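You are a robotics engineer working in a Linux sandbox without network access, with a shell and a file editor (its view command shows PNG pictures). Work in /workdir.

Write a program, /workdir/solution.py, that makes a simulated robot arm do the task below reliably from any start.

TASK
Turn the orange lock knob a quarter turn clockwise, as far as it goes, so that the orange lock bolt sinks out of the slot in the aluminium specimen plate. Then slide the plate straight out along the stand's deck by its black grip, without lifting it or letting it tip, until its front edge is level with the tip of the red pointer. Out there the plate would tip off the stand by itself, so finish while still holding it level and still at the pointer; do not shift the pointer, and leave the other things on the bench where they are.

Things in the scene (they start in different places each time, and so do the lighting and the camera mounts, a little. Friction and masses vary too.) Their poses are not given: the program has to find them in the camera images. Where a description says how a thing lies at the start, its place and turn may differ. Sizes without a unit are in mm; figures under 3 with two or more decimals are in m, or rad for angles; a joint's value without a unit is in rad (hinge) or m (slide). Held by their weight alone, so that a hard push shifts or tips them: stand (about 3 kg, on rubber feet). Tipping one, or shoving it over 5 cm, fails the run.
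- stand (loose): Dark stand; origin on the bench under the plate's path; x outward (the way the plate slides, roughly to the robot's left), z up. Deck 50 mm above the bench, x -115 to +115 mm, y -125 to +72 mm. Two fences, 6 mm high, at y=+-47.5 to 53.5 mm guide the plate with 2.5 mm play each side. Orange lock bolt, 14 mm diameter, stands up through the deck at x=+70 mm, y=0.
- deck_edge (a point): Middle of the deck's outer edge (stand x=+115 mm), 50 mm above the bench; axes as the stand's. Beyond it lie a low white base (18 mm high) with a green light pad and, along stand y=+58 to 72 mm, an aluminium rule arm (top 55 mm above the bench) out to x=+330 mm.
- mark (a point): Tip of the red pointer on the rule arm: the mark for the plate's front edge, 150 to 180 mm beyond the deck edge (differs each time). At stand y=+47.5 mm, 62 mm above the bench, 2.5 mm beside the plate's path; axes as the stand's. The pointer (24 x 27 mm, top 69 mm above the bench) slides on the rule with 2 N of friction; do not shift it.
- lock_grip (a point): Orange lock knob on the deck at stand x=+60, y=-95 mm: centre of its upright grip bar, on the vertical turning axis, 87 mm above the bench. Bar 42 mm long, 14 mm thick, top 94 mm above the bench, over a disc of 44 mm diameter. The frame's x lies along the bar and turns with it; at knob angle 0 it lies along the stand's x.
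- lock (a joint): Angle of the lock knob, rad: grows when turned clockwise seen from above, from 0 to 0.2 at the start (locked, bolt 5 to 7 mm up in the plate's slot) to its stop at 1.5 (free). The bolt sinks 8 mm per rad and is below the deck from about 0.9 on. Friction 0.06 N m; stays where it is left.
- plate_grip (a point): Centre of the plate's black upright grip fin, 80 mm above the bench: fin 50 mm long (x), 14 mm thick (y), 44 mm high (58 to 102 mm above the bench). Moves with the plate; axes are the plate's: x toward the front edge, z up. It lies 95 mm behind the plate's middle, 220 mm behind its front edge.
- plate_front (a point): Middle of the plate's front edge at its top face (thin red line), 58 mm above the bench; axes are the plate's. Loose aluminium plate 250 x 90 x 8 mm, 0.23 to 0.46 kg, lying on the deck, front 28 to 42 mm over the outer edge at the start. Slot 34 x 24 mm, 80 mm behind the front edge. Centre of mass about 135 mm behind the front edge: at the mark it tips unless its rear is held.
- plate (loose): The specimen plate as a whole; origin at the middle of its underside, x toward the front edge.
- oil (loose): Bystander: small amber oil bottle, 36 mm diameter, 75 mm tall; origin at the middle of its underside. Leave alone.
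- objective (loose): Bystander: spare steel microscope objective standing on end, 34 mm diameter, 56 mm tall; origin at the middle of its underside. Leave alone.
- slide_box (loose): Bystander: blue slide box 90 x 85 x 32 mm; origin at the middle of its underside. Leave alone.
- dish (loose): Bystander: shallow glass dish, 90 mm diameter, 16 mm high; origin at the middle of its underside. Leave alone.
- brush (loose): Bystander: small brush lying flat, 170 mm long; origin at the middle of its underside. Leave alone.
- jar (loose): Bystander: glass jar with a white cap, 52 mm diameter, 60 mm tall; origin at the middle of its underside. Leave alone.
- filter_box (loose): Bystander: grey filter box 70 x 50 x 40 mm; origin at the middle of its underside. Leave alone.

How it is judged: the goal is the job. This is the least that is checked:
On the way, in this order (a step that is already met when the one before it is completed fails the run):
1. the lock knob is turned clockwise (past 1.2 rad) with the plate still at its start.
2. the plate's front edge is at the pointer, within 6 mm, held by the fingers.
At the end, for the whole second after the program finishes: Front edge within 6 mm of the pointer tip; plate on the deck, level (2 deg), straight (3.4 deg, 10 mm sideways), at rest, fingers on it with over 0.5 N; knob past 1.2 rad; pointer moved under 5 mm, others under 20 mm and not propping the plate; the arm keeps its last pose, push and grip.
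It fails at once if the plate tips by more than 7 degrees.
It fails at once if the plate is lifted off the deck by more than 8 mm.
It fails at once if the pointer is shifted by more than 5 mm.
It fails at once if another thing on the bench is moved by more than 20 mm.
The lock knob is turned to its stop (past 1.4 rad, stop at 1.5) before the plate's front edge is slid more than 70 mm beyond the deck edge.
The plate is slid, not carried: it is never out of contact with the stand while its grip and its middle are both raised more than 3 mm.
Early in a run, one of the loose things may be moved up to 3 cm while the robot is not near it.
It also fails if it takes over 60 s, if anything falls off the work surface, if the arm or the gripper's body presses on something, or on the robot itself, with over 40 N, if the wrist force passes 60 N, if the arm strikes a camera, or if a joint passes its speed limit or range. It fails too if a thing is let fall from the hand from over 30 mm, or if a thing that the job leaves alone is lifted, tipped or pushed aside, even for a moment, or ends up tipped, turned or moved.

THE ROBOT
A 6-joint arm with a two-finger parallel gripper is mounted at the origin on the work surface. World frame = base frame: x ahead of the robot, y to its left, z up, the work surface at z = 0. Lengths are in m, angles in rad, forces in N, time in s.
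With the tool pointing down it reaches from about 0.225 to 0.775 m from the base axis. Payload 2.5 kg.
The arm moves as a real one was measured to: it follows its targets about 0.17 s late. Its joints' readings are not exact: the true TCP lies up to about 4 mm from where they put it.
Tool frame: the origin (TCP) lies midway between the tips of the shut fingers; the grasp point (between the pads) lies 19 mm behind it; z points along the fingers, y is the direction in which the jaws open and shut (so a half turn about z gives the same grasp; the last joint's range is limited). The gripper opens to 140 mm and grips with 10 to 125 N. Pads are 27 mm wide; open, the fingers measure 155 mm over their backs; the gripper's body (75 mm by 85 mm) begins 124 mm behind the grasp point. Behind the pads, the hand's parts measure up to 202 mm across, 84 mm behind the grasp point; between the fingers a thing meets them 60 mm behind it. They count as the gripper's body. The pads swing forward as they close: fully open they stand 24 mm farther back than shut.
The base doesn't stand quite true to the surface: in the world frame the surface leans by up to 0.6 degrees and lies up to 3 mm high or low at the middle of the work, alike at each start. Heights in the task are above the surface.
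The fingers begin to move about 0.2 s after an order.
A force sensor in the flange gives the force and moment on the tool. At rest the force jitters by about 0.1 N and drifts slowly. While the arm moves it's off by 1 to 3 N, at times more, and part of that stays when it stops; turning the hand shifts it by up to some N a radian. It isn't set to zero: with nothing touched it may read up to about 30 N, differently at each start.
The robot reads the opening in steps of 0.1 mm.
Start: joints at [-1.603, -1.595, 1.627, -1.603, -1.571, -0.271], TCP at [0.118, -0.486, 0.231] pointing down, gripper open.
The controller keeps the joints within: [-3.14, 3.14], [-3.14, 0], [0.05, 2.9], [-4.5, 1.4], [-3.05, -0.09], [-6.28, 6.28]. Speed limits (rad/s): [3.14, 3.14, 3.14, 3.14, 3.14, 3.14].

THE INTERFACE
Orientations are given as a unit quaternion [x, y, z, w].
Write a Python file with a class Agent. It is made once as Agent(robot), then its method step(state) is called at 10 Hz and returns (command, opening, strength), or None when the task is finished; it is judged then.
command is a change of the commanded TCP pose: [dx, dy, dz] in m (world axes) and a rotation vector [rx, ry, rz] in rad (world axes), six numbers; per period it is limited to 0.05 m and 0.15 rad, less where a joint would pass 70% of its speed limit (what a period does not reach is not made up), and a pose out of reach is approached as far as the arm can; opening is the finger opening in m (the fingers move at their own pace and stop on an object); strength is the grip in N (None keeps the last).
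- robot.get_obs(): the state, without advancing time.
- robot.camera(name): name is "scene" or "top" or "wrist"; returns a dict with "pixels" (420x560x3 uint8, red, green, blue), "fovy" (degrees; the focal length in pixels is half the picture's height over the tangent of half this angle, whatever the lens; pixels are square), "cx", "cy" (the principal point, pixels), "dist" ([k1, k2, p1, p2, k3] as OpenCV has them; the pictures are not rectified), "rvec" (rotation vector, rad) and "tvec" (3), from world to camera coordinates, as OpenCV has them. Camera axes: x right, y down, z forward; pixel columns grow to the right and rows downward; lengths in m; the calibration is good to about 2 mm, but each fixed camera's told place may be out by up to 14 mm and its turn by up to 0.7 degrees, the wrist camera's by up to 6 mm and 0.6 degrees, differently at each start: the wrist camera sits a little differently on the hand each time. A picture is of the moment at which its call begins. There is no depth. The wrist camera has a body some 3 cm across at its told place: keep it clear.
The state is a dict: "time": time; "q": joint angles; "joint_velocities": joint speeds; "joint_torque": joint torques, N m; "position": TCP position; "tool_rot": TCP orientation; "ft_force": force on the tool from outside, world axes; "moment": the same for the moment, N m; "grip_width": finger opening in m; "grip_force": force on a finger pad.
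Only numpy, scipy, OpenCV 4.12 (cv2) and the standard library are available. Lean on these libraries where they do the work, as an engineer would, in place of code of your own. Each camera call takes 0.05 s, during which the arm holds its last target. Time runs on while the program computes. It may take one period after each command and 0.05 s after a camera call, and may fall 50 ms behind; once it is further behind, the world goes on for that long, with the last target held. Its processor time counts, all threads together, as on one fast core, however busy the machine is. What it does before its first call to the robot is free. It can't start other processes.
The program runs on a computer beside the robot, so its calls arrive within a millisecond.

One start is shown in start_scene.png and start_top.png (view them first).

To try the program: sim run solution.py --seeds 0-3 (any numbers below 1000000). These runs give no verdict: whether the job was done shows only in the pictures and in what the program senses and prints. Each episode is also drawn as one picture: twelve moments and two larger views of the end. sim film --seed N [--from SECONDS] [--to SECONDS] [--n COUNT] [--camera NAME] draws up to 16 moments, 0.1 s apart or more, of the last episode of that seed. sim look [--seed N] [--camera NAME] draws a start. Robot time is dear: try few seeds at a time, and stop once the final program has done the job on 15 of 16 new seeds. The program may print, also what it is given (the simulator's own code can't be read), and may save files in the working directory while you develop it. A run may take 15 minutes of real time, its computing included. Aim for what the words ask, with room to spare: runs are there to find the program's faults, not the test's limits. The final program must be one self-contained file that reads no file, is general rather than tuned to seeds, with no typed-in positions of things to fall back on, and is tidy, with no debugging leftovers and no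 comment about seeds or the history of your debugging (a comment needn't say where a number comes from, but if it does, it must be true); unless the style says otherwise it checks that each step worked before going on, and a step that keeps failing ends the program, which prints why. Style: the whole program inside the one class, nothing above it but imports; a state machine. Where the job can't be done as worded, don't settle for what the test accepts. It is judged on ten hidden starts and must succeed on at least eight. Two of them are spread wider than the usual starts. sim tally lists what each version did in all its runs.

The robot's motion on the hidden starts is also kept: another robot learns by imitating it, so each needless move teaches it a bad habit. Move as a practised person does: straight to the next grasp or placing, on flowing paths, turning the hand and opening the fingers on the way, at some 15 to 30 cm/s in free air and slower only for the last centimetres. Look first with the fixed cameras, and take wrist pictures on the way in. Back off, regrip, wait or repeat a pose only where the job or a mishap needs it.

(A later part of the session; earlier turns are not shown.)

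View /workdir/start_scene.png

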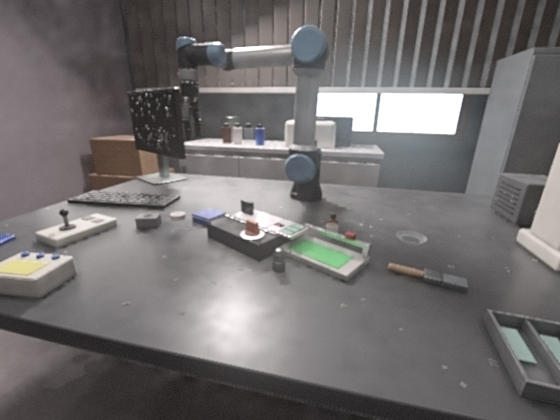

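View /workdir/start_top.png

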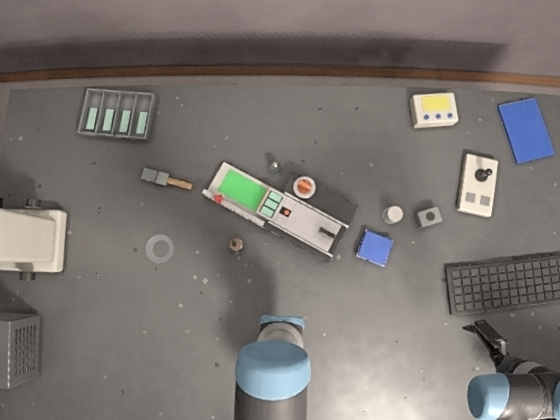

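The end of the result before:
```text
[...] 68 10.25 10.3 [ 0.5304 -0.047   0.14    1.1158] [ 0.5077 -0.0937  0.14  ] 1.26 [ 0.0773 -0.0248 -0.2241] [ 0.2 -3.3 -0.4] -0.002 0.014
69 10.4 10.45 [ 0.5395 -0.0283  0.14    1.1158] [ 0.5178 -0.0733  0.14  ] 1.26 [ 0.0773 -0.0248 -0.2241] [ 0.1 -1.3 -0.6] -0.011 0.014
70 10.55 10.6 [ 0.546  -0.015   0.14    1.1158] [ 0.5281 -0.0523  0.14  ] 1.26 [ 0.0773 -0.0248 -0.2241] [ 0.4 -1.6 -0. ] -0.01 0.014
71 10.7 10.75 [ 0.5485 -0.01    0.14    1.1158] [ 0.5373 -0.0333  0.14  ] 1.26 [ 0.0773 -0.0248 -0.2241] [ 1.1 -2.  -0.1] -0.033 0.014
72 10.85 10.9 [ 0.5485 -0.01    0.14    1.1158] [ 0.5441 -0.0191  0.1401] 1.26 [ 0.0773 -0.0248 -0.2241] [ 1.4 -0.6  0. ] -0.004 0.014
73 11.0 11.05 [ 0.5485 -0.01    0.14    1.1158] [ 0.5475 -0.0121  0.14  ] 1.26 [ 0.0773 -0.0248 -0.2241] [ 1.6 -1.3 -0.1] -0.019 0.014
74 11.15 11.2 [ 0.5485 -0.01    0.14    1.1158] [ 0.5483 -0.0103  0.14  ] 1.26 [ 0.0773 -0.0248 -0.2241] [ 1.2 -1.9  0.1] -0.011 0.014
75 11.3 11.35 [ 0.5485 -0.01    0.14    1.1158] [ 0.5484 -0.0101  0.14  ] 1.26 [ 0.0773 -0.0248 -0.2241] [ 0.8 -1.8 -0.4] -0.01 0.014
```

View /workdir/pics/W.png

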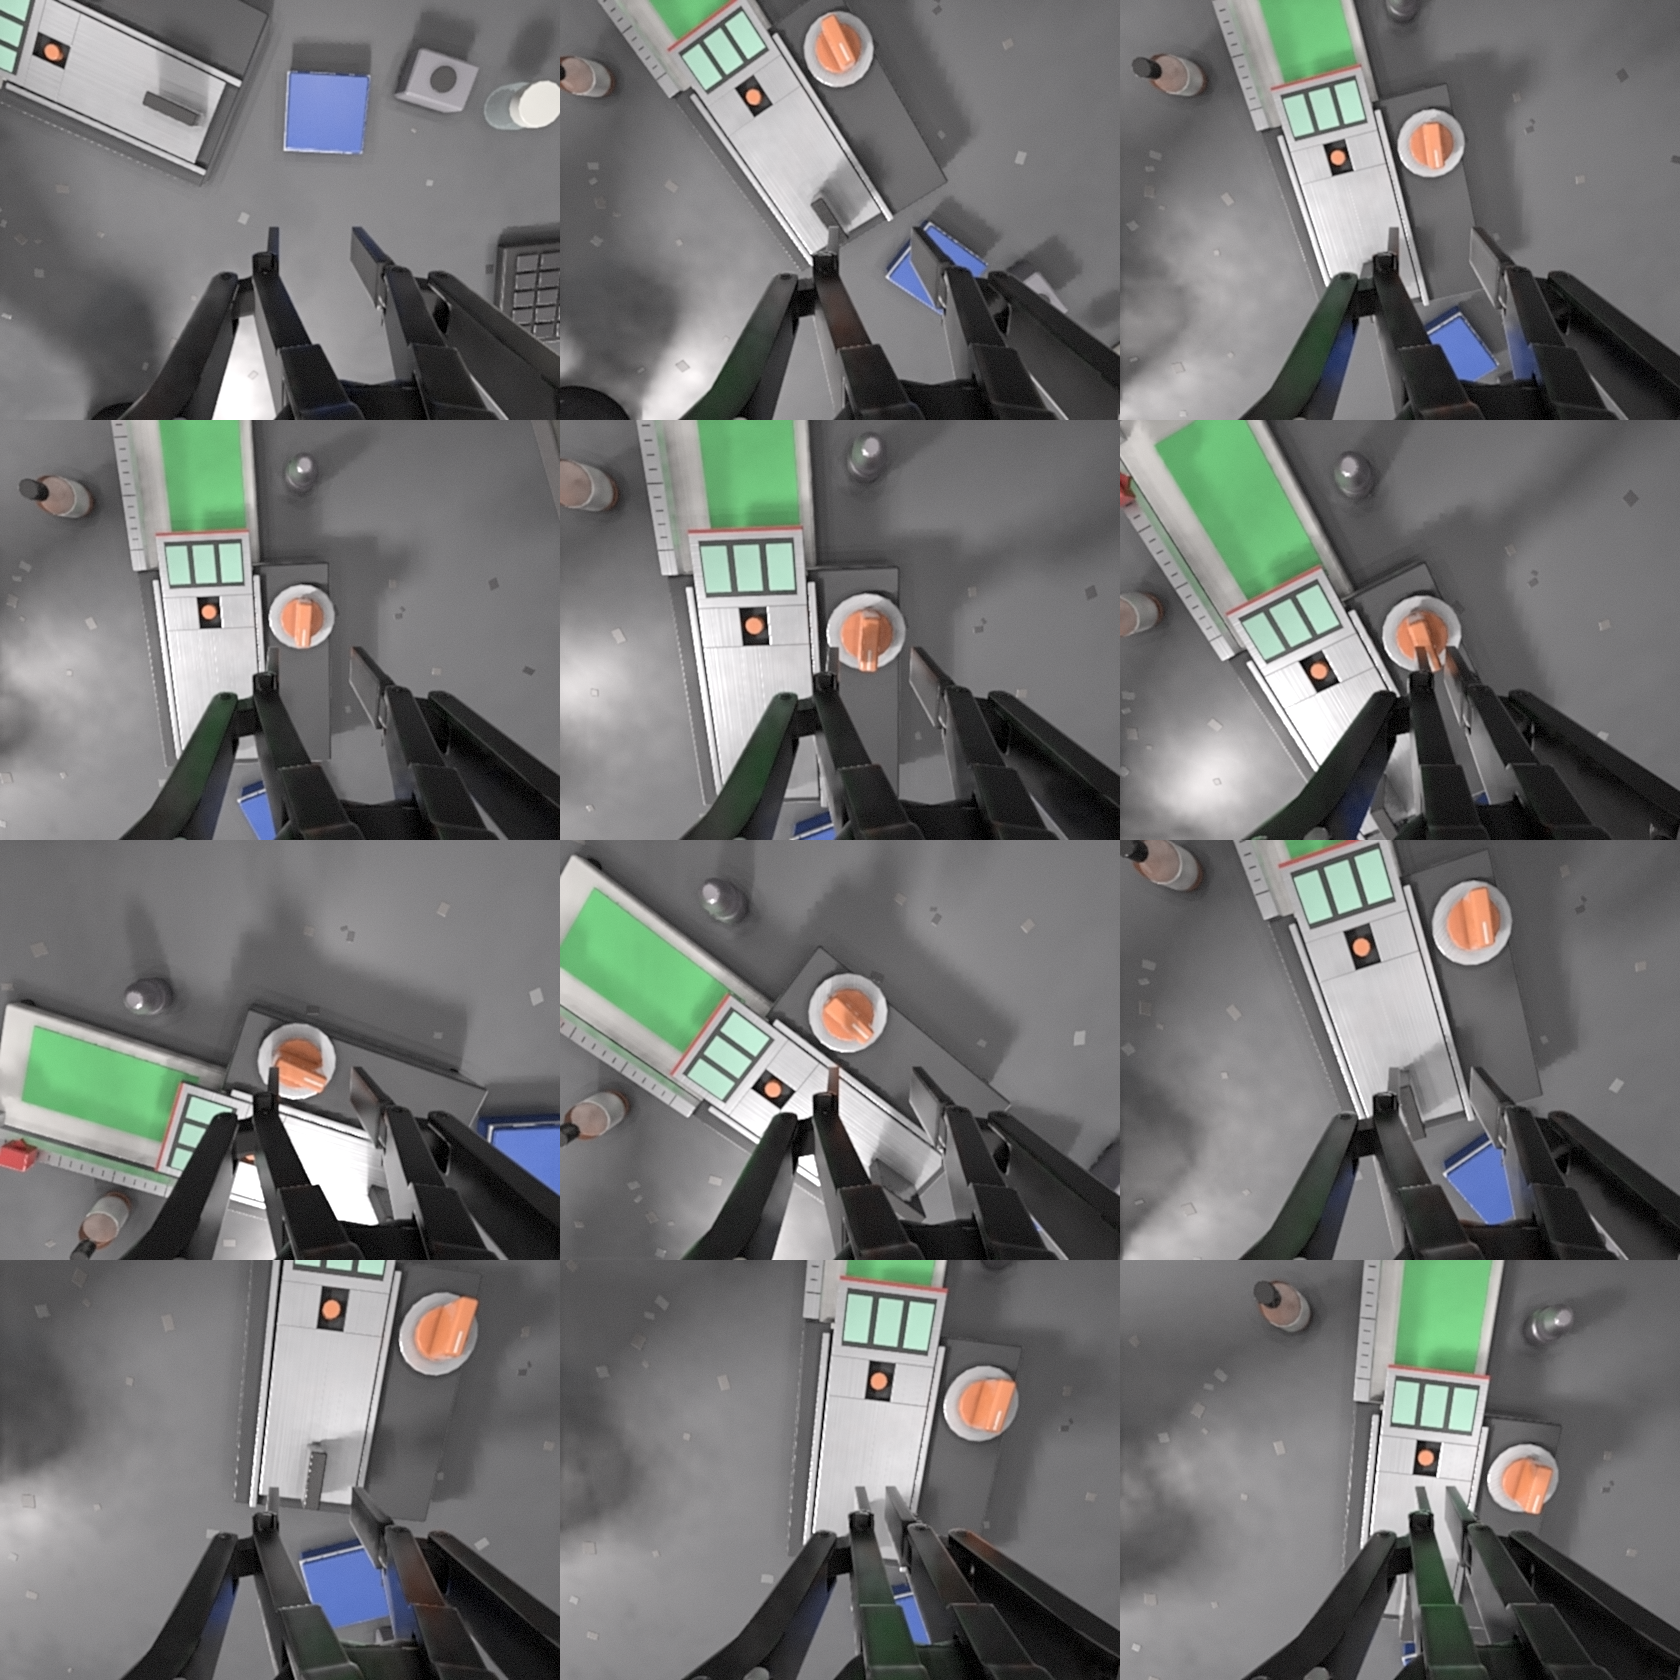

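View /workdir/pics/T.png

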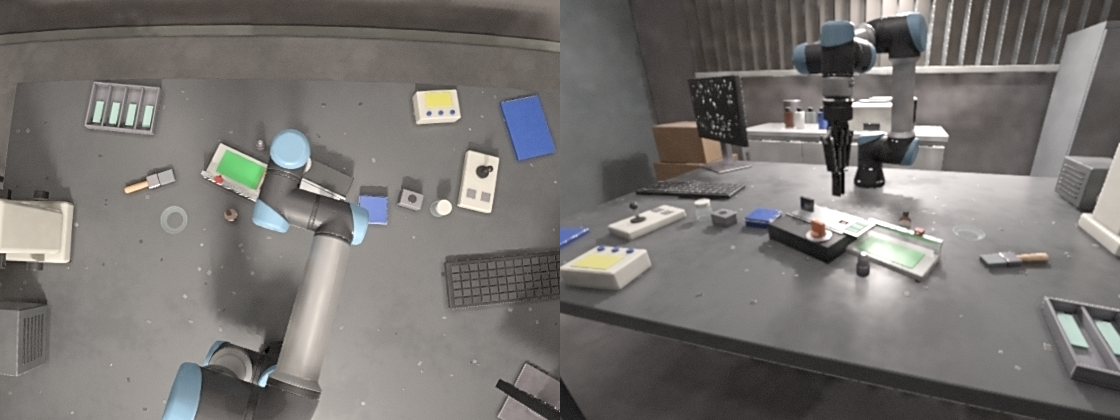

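```bash
cd /workdir; cat > v4.py <<'E'
import pickle,glob,cv2,numpy as np
Ls=[pickle.load(open(f,'rb')) for f in sorted(glob.glob('data/e*.pkl'))]
def cr(L,i,x,y,w=130,n='wrist'): return cv2.resize(L[i][n]['pixels'][y:y+w,x:x+w,::-1],(520,520),interpolation=cv2.INTER_CUBIC)
L=Ls[0]
I=[cr(L,33,245,150),cr(L,47,235,160),cr(L,63,370,10),cr(L,47,0,260,100),cr(L,33,120,95,150),cr(L,0,200,140,100,'top')]
cv2.imwrite('pics/W.png',np.vstack([np.hstack(I[i:i+3]) for i in range(0,6,3)]))
L=Ls[1]
I=[L[i]['wrist']['pixels'][...,::-1] for i in (16,20,25,33,43,47)]
cv2.imwrite('pics/T.png',np.vstack([np.hstack(I[i:i+3]) for i in range(0,6,3)]))
E
python3 v4.py
```

View /workdir/pics/W.png

View /workdir/pics/T.png

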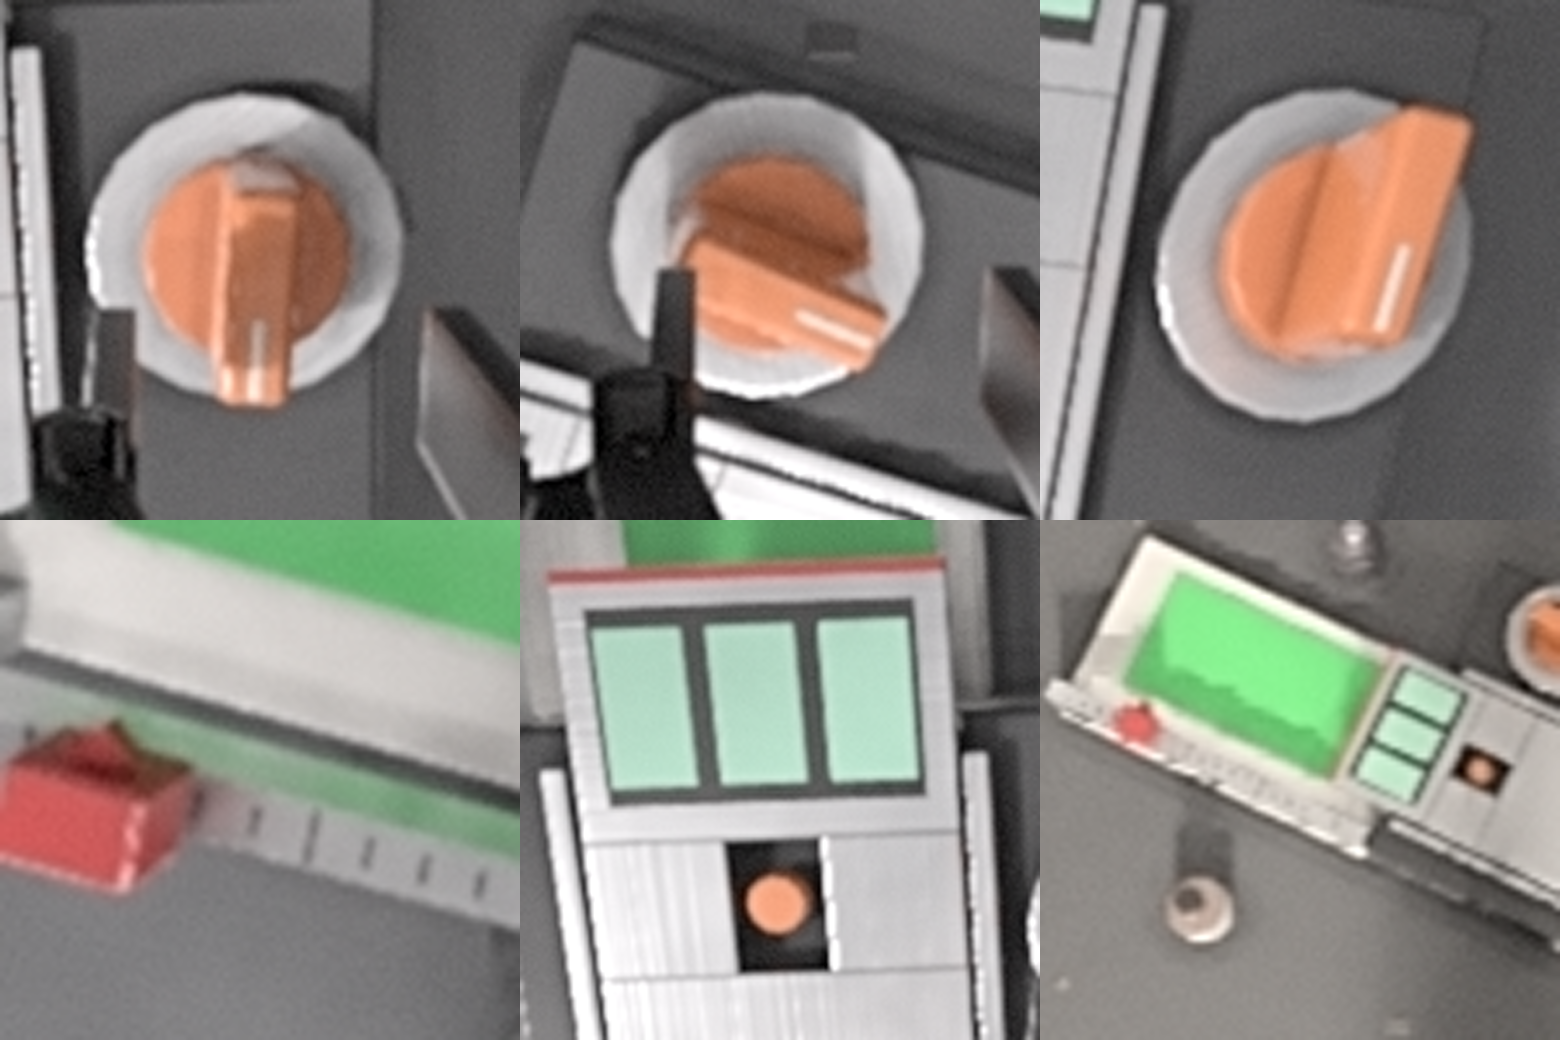

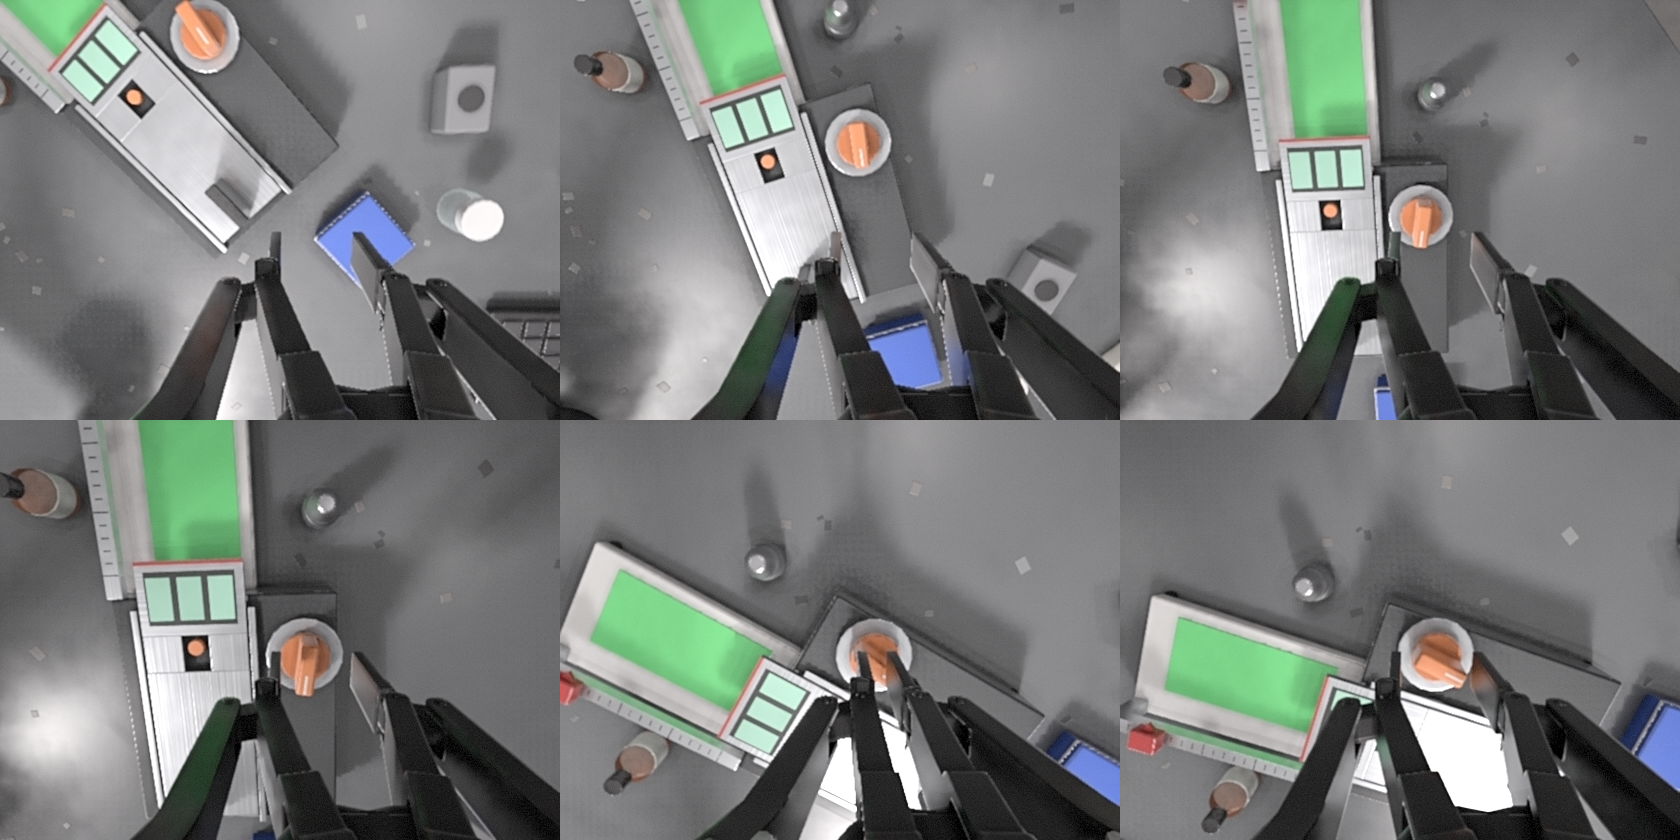

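```bash
cd /workdir; cat > ba0.py <<'E'
import pickle,glob,cv2,numpy as np
from scipy.spatial.transform import Rotation as R
from scipy.optimize import least_squares
np.set_printoptions(precision=4,suppress=True,linewidth=200)
def KK(c):
    f=210/np.tan(np.radians(c['fovy'])/2);return np.array([[f,0,c['cx']],[0,f,c['cy']],[0,0,1]])
def proj(c,P,m=np.zeros(6)):
    Rc=R.from_rotvec(c['rvec']).as_matrix()
    X=R.from_rotvec(m[3:]).apply(np.atleast_2d(P)@Rc.T+c['tvec']+m[:3])
    return cv2.projectPoints(X,np.zeros(3),np.zeros(3),KK(c),c['dist'])[0].reshape(-1,2)
def rect(c,S,z,xr,yr,res,m=np.zeros(6)):
    xs=np.arange(*xr,res);ys=np.arange(*yr,res);X,Y=np.meshgrid(xs,ys)
    Rz=R.from_euler('z',S[3]).as_matrix()
    P=np.c_[X.ravel(),Y.ravel(),np.full(X.size,z)]@Rz.T+S[:3]
    uv=proj(c,P,m).reshape(*X.shape,2).astype(np.float32)
    return cv2.remap(c['pixels'],uv,None,cv2.INTER_LINEAR),uv
out=[]
for f in sorted(glob.glob('data/e*.pkl')):
    L=pickle.load(open(f,'rb'));k=L[33]['cmd'];yaw=k[3]
    S=np.r_[k[:2]-R.from_euler('z',yaw).as_matrix()[:2,:2]@[.06,-.095],0,yaw]
    obs=[]
    for i,e in enumerate(L[:-1]):
        c=e['wrist'];im,uv=rect(c,S,.056,(0,.2),(-.16,.08),.0005)
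        g=im.astype(float);valid=im.sum(2)>0
        def cen(mask,lo,hi):
            n,l,s,ce=cv2.connectedComponentsWithStats(mask.astype(np.uint8))
            return [ce[j] for j in range(1,n) if lo<s[j,4]/4<hi and (cv2.dilate((l==j).astype(np.uint8),np.ones((5,5)))[~valid].sum()==0)]
        px=lambda p:cv2.getRectSubPix(uv[...,0].copy(),(1,1),tuple(p))[0,0].item()+1j*cv2.getRectSubPix(uv[...,1].copy(),(1,1),tuple(p))[0,0].item()
        b=[p for p in cen((g[...,0]-g[...,2]>50)&(g[...,0]>130),125,200) if np.hypot(p[0]-140,p[1]-320)<50]
        if len(b)==1: obs.append((i,0,px(b[0])))
        w=cen((g[...,1]-g[...,0]>18)&(g[...,0]>120),600,1000)
        if len(w)==3:
            for j,p in enumerate(sorted(w,key=lambda p:p[1])): obs.append((i,1+j,px(p)))
        o=cen((g[...,0]-g[...,2]>40),1300,3000)
        if o:
            gr=im.max(2).astype(np.float32);cc=o[0]
            bright=((gr>120)).astype(np.uint8)
            for it in range(3):
                a=np.linspace(0,2*np.pi,72,endpoint=False);r=np.arange(*((50,90),(58,78),(62,74))[it],.5)
                pr=cv2.remap(gr,(cc[0]+np.cos(a)[:,None]*r).astype(np.float32),(cc[1]+np.sin(a)[:,None]*r).astype(np.float32),cv2.INTER_LINEAR)
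                d=pr[:,:-4]-pr[:,4:];rr=r[2:-2][d.argmax(1)];P=cc+np.c_[np.cos(a),np.sin(a)]*rr[:,None]
                q=least_squares(lambda x:np.linalg.norm(P-x[:2],axis=1)-x[2],np.r_[cc,68],loss='cauchy',f_scale=1);cc=q.x[:2]
            if (abs(q.fun)<1.5).mean()>.75: obs.append((i,4,px(cc))); rad=q.x[2]/2
    Rz=R.from_euler('z',yaw).as_matrix()
    P0=np.array([[.07,0,.056],[.12,-.025,.058],[.12,0,.058],[.12,.025,.058],[.06,-.095,.055]])@Rz.T+S[:3]
    def solve(obs):
        def res(x):
            P=x[6:].reshape(-1,3)
            return np.r_[np.concatenate([proj(L[i]['wrist'],P[j],x[:6])[0]-[u.real,u.imag] for i,j,u in obs])/.3,x[:3]/.003,x[3:6]/.006]
        return least_squares(res,np.r_[np.zeros(6),P0.ravel()],loss='soft_l1',x_scale=.001)
    for nm,ob in (('appr',[o for o in obs if o[0]<28]),('all',obs)):
        q=solve(ob);P=q.x[6:].reshape(-1,3);print(nm,len(ob),np.bincount([o[1] for o in ob]),'mount',q.x[:6],'rms',np.median(abs(q.fun[:-6]))*.3*1.48,rad);print(P[[0,4]].ravel())
    d=P[0]-P[4];yaw=np.arctan2(d[1],d[0])-np.arctan2(.095,.01);Rz=R.from_euler('z',yaw).as_matrix();S=np.r_[P[0]-Rz@[.07,0,P[0,2]],yaw];S[2]=P[1:4,2].mean()-.0585
    print(S,'\n',(P-S[:3])@Rz*1000)
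    for (i,j,u),r in zip(obs,q.fun[:-6].reshape(-1,2)):
        if j==0: print(i,(r*.3).round(1),end='; ')
    print()
    out+=[rect(L[i]['wrist'],S,z,(-.13,.35),(-.14,.09),.0006,q.x[:6])[0][::-1,:,::-1] for i,z in ((33,.058),(47,.018),(47,.069))]
cv2.imwrite('pics/W.png',np.hstack([np.vstack(out[:3]),np.vstack(out[3:])]))
E
python3 ba0.py
```

View /workdir/pics/W.png

```text
appr 51 [11 10 10 10 10] mount [-0.0013 -0.0002 -0.      0.0008 -0.0026  0.0002] rms 0.038297985446076835 34.122211305071055
[ 0.554   0.0044  0.0607  0.6368 -0.0435  0.0609]
all 226 [49 40 40 40 57] mount [ 0.0014  0.0008  0.0001  0.0012 -0.0074  0.0029] rms 0.07942717593938825 34.122211305071055
[ 0.5536  0.0056  0.0618  0.6362 -0.0419  0.0624]
[ 0.5252 -0.0584  0.007   1.154 ] 
 [[ 70.       0.      54.8261]
 [118.0208 -26.9902  58.6749]
 [118.1521  -1.1007  58.495 ]
 [118.287   24.8213  58.3301]
 [ 60.0219 -94.792   55.408 ]]
17 [-0.3  0.1]; 18 [-0.2  0.1]; 19 [-0.   0.1]; 20 [-0.   0.2]; 21 [-0.  0.]; 22 [-0.  0.]; 23 [-0.  0.]; 24 [-0.1 -0. ]; 25 [-0.1  0. ]; 26 [ 0. -0.]; 27 [ 0. -0.]; 28 [0.1 0. ]; 29 [-0.  0.]; 30 [ 0.1 -0. ]; 31 [-0.1 -0. ]; 32 [-0.1 -0. ]; 33 [-0.1 -0. ]; 34 [-0.1 -0. ]; 35 [-0.  0.]; 36 [-0.   0.1]; 37 [ 0. -0.]; 38 [-0.1 -0.1]; 39 [ 0. -0.]; 40 [ 0. -0.]; 41 [ 0.2 -0.2]; 42 [ 0.  -0.1]; 53 [ 0.1 -0.1]; 54 [ 0. -0.]; 55 [ 0. -0.]; 56 [ 0.1 -0. ]; 57 [ 0. -0.]; 58 [ 0. -0.]; 59 [ 0.  -0.1]; 60 [ 0.1 -0.1]; 61 [-0.2 -0.1]; 62 [-0.1 -0.1]; 63 [-0.1 -0. ]; 64 [-0.1 -0. ]; 65 [-0.1  0. ]; 66 [-0.1  0.1]; 67 [-0.  0.]; 68 [-0.   0.1]; 69 [-0.   0.1]; 70 [0.1 0.1]; 71 [0.2 0. ]; 72 [ 0.2 -0. ]; 73 [0.1 0.1]; 74 [0.1 0. ]; 75 [0.1 0.1]; 
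appr 62 [12 13 13 13 11] mount [-0.0001  0.0011  0.0002 -0.001   0.0009 -0.0038] rms 0.057456787625616824 34.08425172308656
[ 0.5539 -0.0567  0.0577  0.6183 -0.1267  0.0598]
all 237 [49 46 46 46 50] mount [0.0014 0.0086 0.0005 0.0114 0.0001 0.0086] rms 0.2286849052343672 34.08425172308656
[ 0.5543 -0.054   0.0564  0.6197 -0.1236  0.0573]
[ 0.5086 -0.107   0.002   0.8586] 
 [[ 70.      -0.      54.3317]
 [114.2781 -26.7367  58.5413]
 [114.2901  -0.7498  58.4631]
 [114.2413  25.2019  58.4956]
 [ 60.0027 -94.9741  55.2453]]
16 [-0.1  0.4]; 17 [-0.1  0.4]; 18 [-0.   0.5]; 19 [-0.1  0.5]; 20 [-0.   0.3]; 21 [-0.1  0.2]; 22 [-0.2  0.1]; 23 [-0. -0.]; 24 [-0.2 -0.2]; 25 [-0.  -0.2]; 26 [ 0.  -0.3]; 27 [ 0.  -0.1]; 28 [-0.1 -0.1]; 29 [-0.1  0. ]; 30 [ 0.1 -0.1]; 31 [ 0.1 -0. ]; 32 [0.  0.1]; 33 [0.  0.1]; 34 [0.1 0.1]; 35 [0.1 0.1]; 36 [0.  0.2]; 37 [0.3 0.3]; 38 [0.2 0.3]; 39 [0.3 0.2]; 40 [0.2 0.2]; 41 [ 0.3 -0. ]; 53 [-0.4 -0.7]; 54 [-0.3 -0.5]; 55 [-0.2 -0.6]; 56 [ 0.  -0.6]; 57 [ 0.3 -0.6]; 58 [ 0.4 -0.5]; 59 [ 0.4 -0.4]; 60 [ 0.3 -0.3]; 61 [-0.  -0.3]; 62 [-0.2 -0.3]; 63 [-0.2 -0.2]; 64 [-0.2 -0.3]; 65 [-0.3 -0.1]; 66 [-0.2  0.2]; 67 [-0.2  0.4]; 68 [-0.2  0.6]; 69 [-0.1  0.6]; 70 [-0.1  0.6]; 71 [0.  0.3]; 72 [0.1 0.1]; 73 [ 0.1 -0.2]; 74 [ 0.1 -0.2]; 75 [ 0.1 -0.1];
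```

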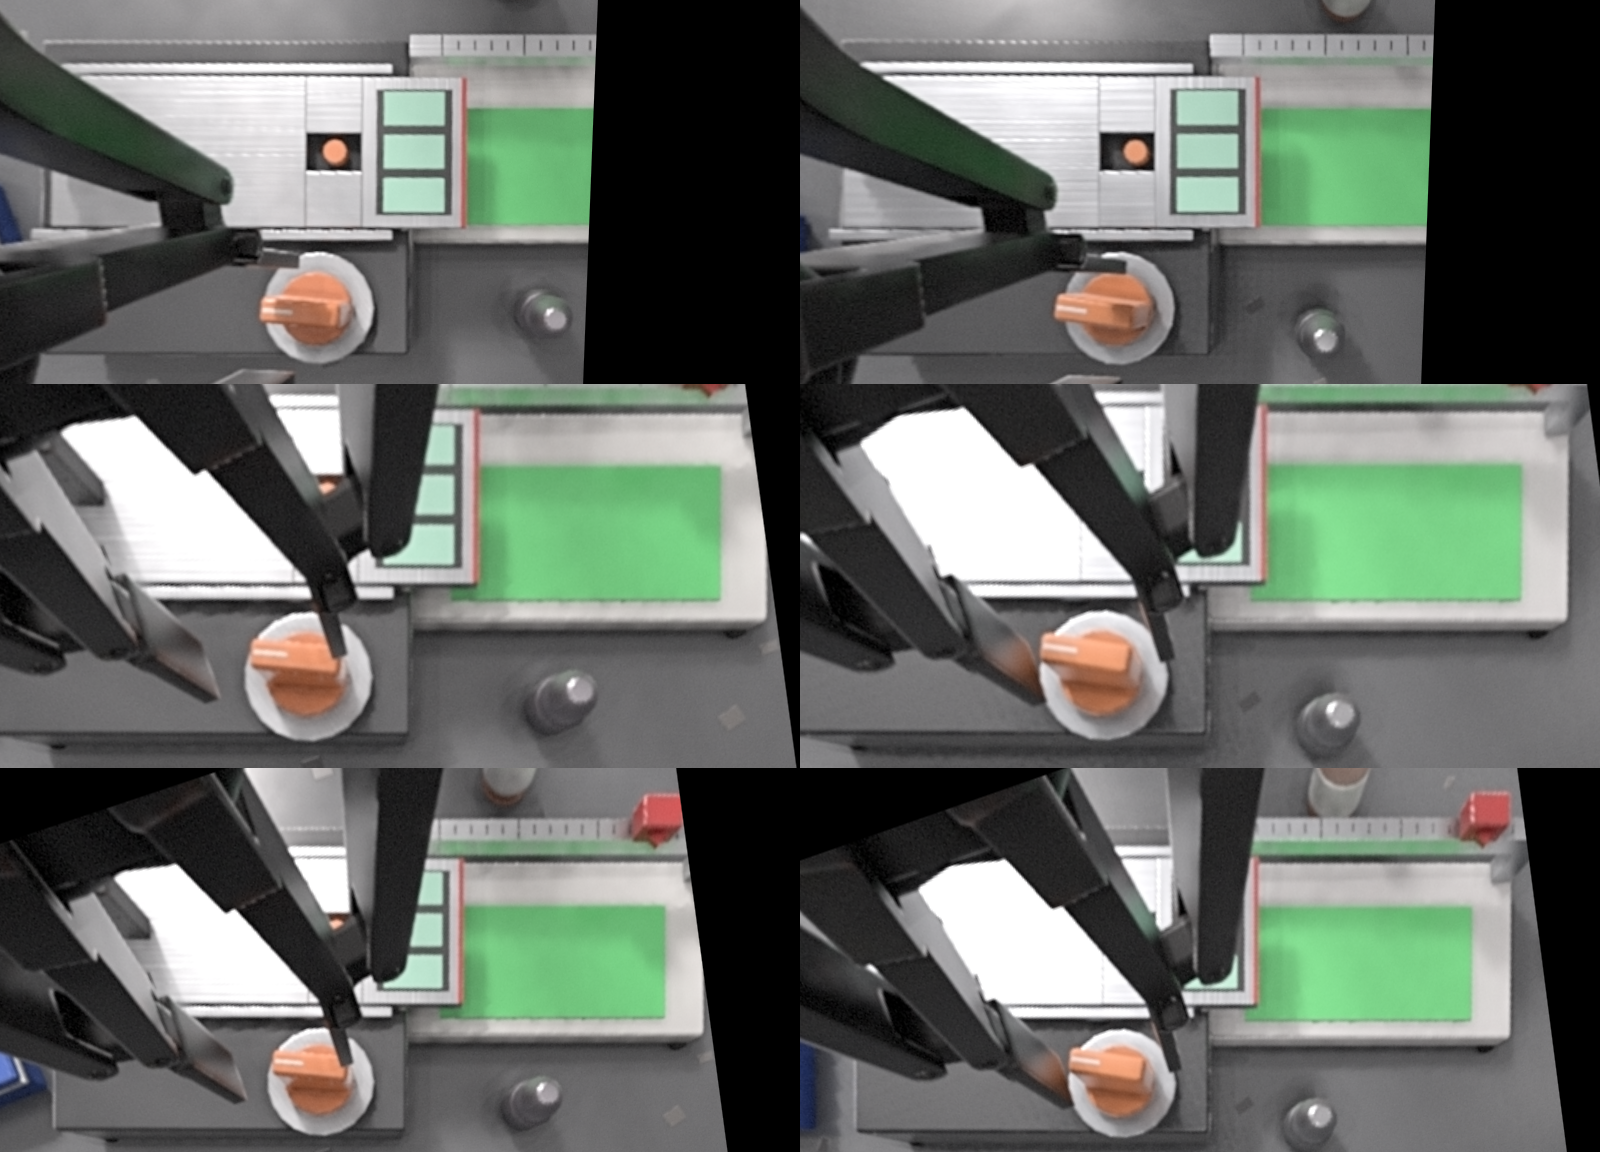

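```bash
cd /workdir; python3 - <<'E'
s=open('ba0.py').read()
a=s.index("    def solve(obs)")
s=s[:a]+'''    def axes(q):
        T=np.diag([-1.,-1,1,1]);A=[]
        for qi,d,a,al in zip(q,(.1625,0,0,.1333,.0997,.0996),(0,-.425,-.3922,0,0,0),(np.pi/2,0,0,np.pi/2,-np.pi/2,0)):
            A.append(np.r_[T[:3,2],np.cross(T[:3,3],T[:3,2])])
            c,s_=np.cos(qi),np.sin(qi);ca,sa=np.cos(al),np.sin(al)
            T=T@np.array([[c,-s_*ca,s_*sa,a*c],[s_,c*ca,-c*sa,a*s_],[0,sa,ca,d],[0,0,0,1]])
        return np.array(A),T
    print(axes(L[33]['st']['q'])[1][:3,3]-L[33]['st']['position'])
    AX=[axes(e['st']['q'])[0] for e in L]
    def toread(P,i,dq):
        w=dq@AX[i];return P-np.cross(w[:3],P)-w[3:]
    def pts(x):
        Q=np.array([[.07,0,.055+x[6]],[x[4],x[5]-.026,.0585],[x[4],x[5],.0585],[x[4],x[5]+.026,.0585],[.06,-.095,.0555]]);Q[1:4,0]+=x[7]*np.array([.026,0,-.026])
        return R.from_rotvec([x[8],x[9],0]).apply(R.from_euler('z',x[3]).apply(Q))+x[:3]
    x0=np.r_[S,.12,0,0,0,0,0,np.zeros(12)]
    for sj in (1e-5,.003):
      sg=np.r_[.03,.03,.003,.1,.01,.002,.001,.01,.006,.006,[.003]*3,[.006]*3,[sj]*6]
      for nm,ob in (('appr',[o for o in obs if o[0]<28]),('turn',[o for o in obs if o[0]<48]),('all',obs)):
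        def res(x):
            P=pts(x)
            return np.r_[np.concatenate([proj(L[i]['wrist'],toread(P[j],i,x[16:]),x[10:16])[0]-[u.real,u.imag] for i,j,u in ob])/.15,(x-x0)/sg]
        q=least_squares(res,x0,x_scale=sg);x=q.x
        print(sj,nm,'knob',toread(pts(x)[4],33,x[16:])*1000,'yaw',x[3].round(4),'mount',(x[10:16]*1000).round(1),'dq',(x[16:]*1000).round(1),'rms',(q.fun[:-22].std()*.15).round(3),(x[6:10]*1000).round(1))
'''
open('ba1.py','w').write(s)
E
python3 ba1.py
```

```text
[-0.0003 -0.0006  0.2437]
1e-05 appr knob [636.4227 -43.6226  58.5971] yaw 1.1497 mount [-1.   0.7 -2.6  2.2 -3.1 -0.7] dq [-0.  0.  0.  0. -0.  0.] rms 0.042 [ 0.1 -4.9  2.9 -2.6]
1e-05 turn knob [636.3403 -41.8467  59.8867] yaw 1.1554 mount [ 1.8  1.7 -2.1  2.  -8.6  4.1] dq [-0. -0. -0. -0. -0. -0.] rms 0.082 [  0.4  -5.1  10.3 -15.8]
1e-05 all knob [636.3027 -41.8187  59.5847] yaw 1.154 mount [ 1.4  1.8 -2.3  2.1 -7.1  3.1] dq [-0. -0. -0. -0. -0. -0.] rms 0.11 [  0.6  -5.2  11.  -13.8]
0.003 appr knob [636.7251 -43.5575  59.1214] yaw 1.1495 mount [-1.1  0.5 -2.1  1.3 -3.6 -0.9] dq [-0.1  1.   1.2  0.4 -0.9  0.1] rms 0.041 [ 0.2 -4.9  3.5 -1.5]
0.003 turn knob [636.2886 -41.9333  59.7304] yaw 1.1533 mount [ 0.6  0.  -1.9 -4.2 -4.7  1.9] dq [-0.   3.9 -2.2 -1.7 -5.8 -0.8] rms 0.054 [ 0.3 -5.3  4.9 -9.8]
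0.003 all knob [636.3011 -41.9166  60.4764] yaw 1.1528 mount [ 0.5  0.3 -1.1 -2.5 -4.3  1.9] dq [-0.1  5.5 -1.5 -2.1 -4.5 -0.7] rms 0.071 [  0.5  -5.2  12.1 -11.2]
[-0.0004 -0.0006  0.2437]
1e-05 appr knob [ 618.2512 -128.3219   57.6304] yaw 0.8451 mount [-0.9  1.8 -0.7  2.6 -0.  -7.8] dq [ 0.  0. -0.  0. -0.  0.] rms 0.063 [ -1.   -0.2  -2.1 -10.2]
1e-05 turn knob [ 624.2871 -123.6979   52.142 ] yaw 0.8581 mount [-3.2  9.2 -1.2 -1.6  5.7 16.1] dq [-0.  0.  0. -0. -0. -0.] rms 4.088 [ -3.1 -30.8  14.9  58.6]
1e-05 all knob [ 621.4094 -123.4075   52.5436] yaw 0.8552 mount [-1.4  9.3 -2.8  5.5  6.  10. ] dq [ 0. -0. -0. -0. -0. -0.] rms 3.219 [ -2.7 -16.8  -1.   49.2]
0.003 appr knob [ 618.173  -128.4253   57.6275] yaw 0.8445 mount [-0.7  1.5 -0.7  2.2 -0.5 -6.8] dq [ 0.   0.2 -0.3  0.7 -0.4  1.7] rms 0.063 [ -1.   -0.2  -2.2 -10.1]
0.003 turn knob [ 621.075  -123.3308  104.5137] yaw 0.7927 mount [-75.7 -17.6  57.2 -50.4 257.3  75.9] dq [ -42.2  -85.5   67.  -219.7 -135.2   41.9] rms 3.874 [ -4.6 -27.4  18.4  11.6]
0.003 all knob [ 621.6821 -123.745    61.1169] yaw 0.7957 mount [-3.2  4.   7.8 -4.9 14.1 41. ] dq [-56.5  18.2  -0.1 -17.5 -15.2  31.2] rms 3.2 [ -3.1 -16.6   6.7  57.9]
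```

```bash
cd /workdir; sed -i 's/q=least_squares(res,x0,x_scale=sg);x=q.x/q=least_squares(res,x0,x_scale=sg,loss="cauchy",f_scale=3);x=q.x/; s/(q.fun\[:-22\].std()\*.15)/(np.median(abs(q.fun[:-22]))*.15*1.48)/' ba1.py; cat >> ba1.py <<'E'
    for (i,j,u),r in zip(obs,q.fun[:-22].reshape(-1,2)):
        if j==2: print(i,(r*.15).round(2),end='; ')
    print()
E
python3 ba1.py
python3 - <<'E'
import pickle,glob,cv2,numpy as np
I=[];J=[]
for f in sorted(glob.glob('/workdir/data/g*.pkl')):
    im=pickle.load(open(f,'rb'))['wrist']['pixels'][...,::-1]
    I.append(cv2.resize(np.hstack([im[210:330,130:250],im[210:330,400:520]]),None,fx=2.2,fy=2.2,interpolation=cv2.INTER_CUBIC))
cv2.imwrite('/workdir/pics/W.png',np.vstack([np.hstack(I[i:i+3]) for i in range(0,12,3)]))
E
```

View /workdir/pics/W.png

```text
[-0.0003 -0.0006  0.2437]
1e-05 appr knob [636.4198 -43.6254  58.6171] yaw 1.1497 mount [-1.   0.7 -2.6  2.3 -3.1 -0.7] dq [-0.  0.  0.  0. -0.  0.] rms 0.044 [ 0.1 -4.9  2.9 -2.5]
1e-05 turn knob [636.3364 -41.8547  60.1703] yaw 1.1555 mount [ 1.8  1.6 -1.9  1.8 -8.7  4.1] dq [-0. -0. -0. -0. -0. -0.] rms 0.075 [  0.6  -5.2  13.8 -19.9]
1e-05 all knob [636.299  -41.8273  59.7657] yaw 1.154 mount [ 1.4  1.7 -2.1  2.  -7.2  3. ] dq [-0. -0. -0. -0. -0. -0.] rms 0.107 [  0.7  -5.1  12.4 -16.2]
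0.003 appr knob [636.7222 -43.5588  59.1188] yaw 1.1495 mount [-1.1  0.5 -2.1  1.4 -3.6 -0.9] dq [-0.1  0.9  1.2  0.4 -0.9  0.1] rms 0.042 [ 0.2 -4.9  3.5 -1.5]
0.003 turn knob [636.2897 -41.9408  59.8254] yaw 1.1531 mount [ 0.6 -0.1 -1.8 -4.5 -4.7  1.8] dq [-0.   4.1 -2.1 -1.6 -6.1 -0.7] rms 0.047 [  0.3  -5.4   5.3 -10.3]
0.003 all knob [636.2924 -41.9162  60.5846] yaw 1.1529 mount [ 0.6  0.3 -1.  -2.4 -4.4  1.9] dq [-0.1  5.5 -1.5 -2.1 -4.4 -0.7] rms 0.054 [  0.6  -5.   13.3 -12.8]
18 [-0.01  0.07]; 19 [-0.04  0.06]; 20 [ 0.01 -0.02]; 21 [ 0.02 -0.02]; 22 [-0.01  0.01]; 23 [ 0.02 -0.03]; 24 [ 0.04 -0.04]; 25 [-0.04 -0.06]; 26 [ 0.01 -0.06]; 27 [-0.01 -0.04]; 28 [ 0.04 -0.02]; 29 [ 0.03 -0.04]; 30 [0.02 0.  ]; 31 [-0.05 -0.02]; 32 [-0.06  0.02]; 33 [-0.02 -0.  ]; 34 [-0.03  0.05]; 35 [-0.07  0.04]; 36 [-0.07 -0.01]; 37 [-0.04  0.02]; 38 [-0.03  0.05]; 39 [-0.02  0.06]; 40 [-0.03  0.05]; 41 [0.02 0.02]; 42 [0.03 0.03]; 43 [ 0.08 -0.02]; 51 [-0.07 -0.11]; 52 [ 0.02 -0.01]; 53 [0.01 0.02]; 54 [-0.02  0.  ]; 55 [-0.04 -0.03]; 56 [-0.   -0.08]; 57 [ 0.   -0.08]; 68 [-0.03  0.03]; 69 [-0.06  0.  ]; 71 [-0.01  0.04]; 72 [-0.07  0.01]; 73 [-0.08 -0.04]; 74 [-0.11  0.  ]; 75 [-0.09 -0.01]; 
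[-0.0004 -0.0006  0.2437]
1e-05 appr knob [ 618.2055 -128.3816   57.728 ] yaw 0.8448 mount [-0.8  1.5 -0.6  2.2 -0.2 -8.1] dq [ 0.  0. -0.  0. -0.  0.] rms 0.063 [ -0.9  -0.3  -1.4 -12.2]
1e-05 turn knob [ 620.3464 -123.8602   58.2255] yaw 0.8617 mount [ 0.6  6.7 -0.4  5.2  0.6  7.8] dq [ 0. -0. -0. -0. -0. -0.] rms 0.119 [ -1.   -3.7  -2.1 -12.4]
1e-05 all knob [ 619.6524 -123.6889   56.7454] yaw 0.8585 mount [ 1.4  8.7 -0.1 11.5  0.1  8.5] dq [ 0. -0. -0. -0. -0. -0.] rms 0.222 [-0.3  0.8  4.5 -7.5]
0.003 appr knob [ 618.1205 -128.4539   57.6673] yaw 0.8444 mount [-0.7  1.3 -0.7  1.9 -0.5 -7. ] dq [ 0.   0.1 -0.4  0.6 -0.4  1.6] rms 0.061 [ -0.9  -0.3  -1.5 -12.1]
0.003 turn knob [ 620.1746 -123.9262   57.7067] yaw 0.8583 mount [-1.7  5.6 -0.1  1.6  8.6  6.7] dq [-0.   2.  -0.4 -5.4 -4.8 -0.7] rms 0.104 [-0.8 -2.6 -1.3 -7.5]
0.003 all knob [ 619.6033 -123.6262   55.5859] yaw 0.8589 mount [ 0.6  8.5 -1.   9.8  3.1  8.4] dq [ 0.1 -2.1 -1.8 -1.7 -0.4 -1.6] rms 0.203 [-0.3  1.1  4.  -9.9]
15 [-0.03 -0.05]; 16 [0.08 0.05]; 17 [0.03 0.11]; 18 [0.03 0.17]; 19 [-0.    0.12]; 20 [0.02 0.09]; 21 [0.03 0.01]; 22 [ 0.03 -0.06]; 23 [ 0.02 -0.12]; 24 [ 0.03 -0.33]; 25 [-0.01 -0.44]; 26 [ 0.04 -0.46]; 27 [ 0.05 -0.3 ]; 28 [-0.09 -0.05]; 30 [ 0.06 -0.15]; 31 [-0.08 -0.04]; 32 [ 0.01 -0.03]; 33 [ 0.01 -0.01]; 34 [-0.   -0.03]; 35 [-0.01  0.07]; 36 [-0.07  0.18]; 37 [-0.08  0.4 ]; 38 [-0.02  0.44]; 39 [0.13 0.49]; 40 [0.21 0.46]; 41 [0.27 0.33]; 42 [0.35 0.18]; 43 [0.42 0.04]; 45 [5.12 1.67]; 52 [-0.31 -0.83]; 53 [-0.28 -0.89]; 54 [-0.12 -0.85]; 55 [-0.07 -0.9 ]; 56 [ 0.14 -0.93]; 57 [ 0.28 -0.94]; 58 [ 0.47 -0.92]; 59 [ 0.42 -0.9 ]; 67 [-0.29  0.02]; 68 [-0.31  0.31]; 69 [-0.18  0.46]; 70 [-0.11  0.47]; 71 [-0.08  0.32]; 72 [0.01 0.11]; 73 [ 0.02 -0.13]; 74 [ 0.03 -0.23]; 75 [ 0.02 -0.23];
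```

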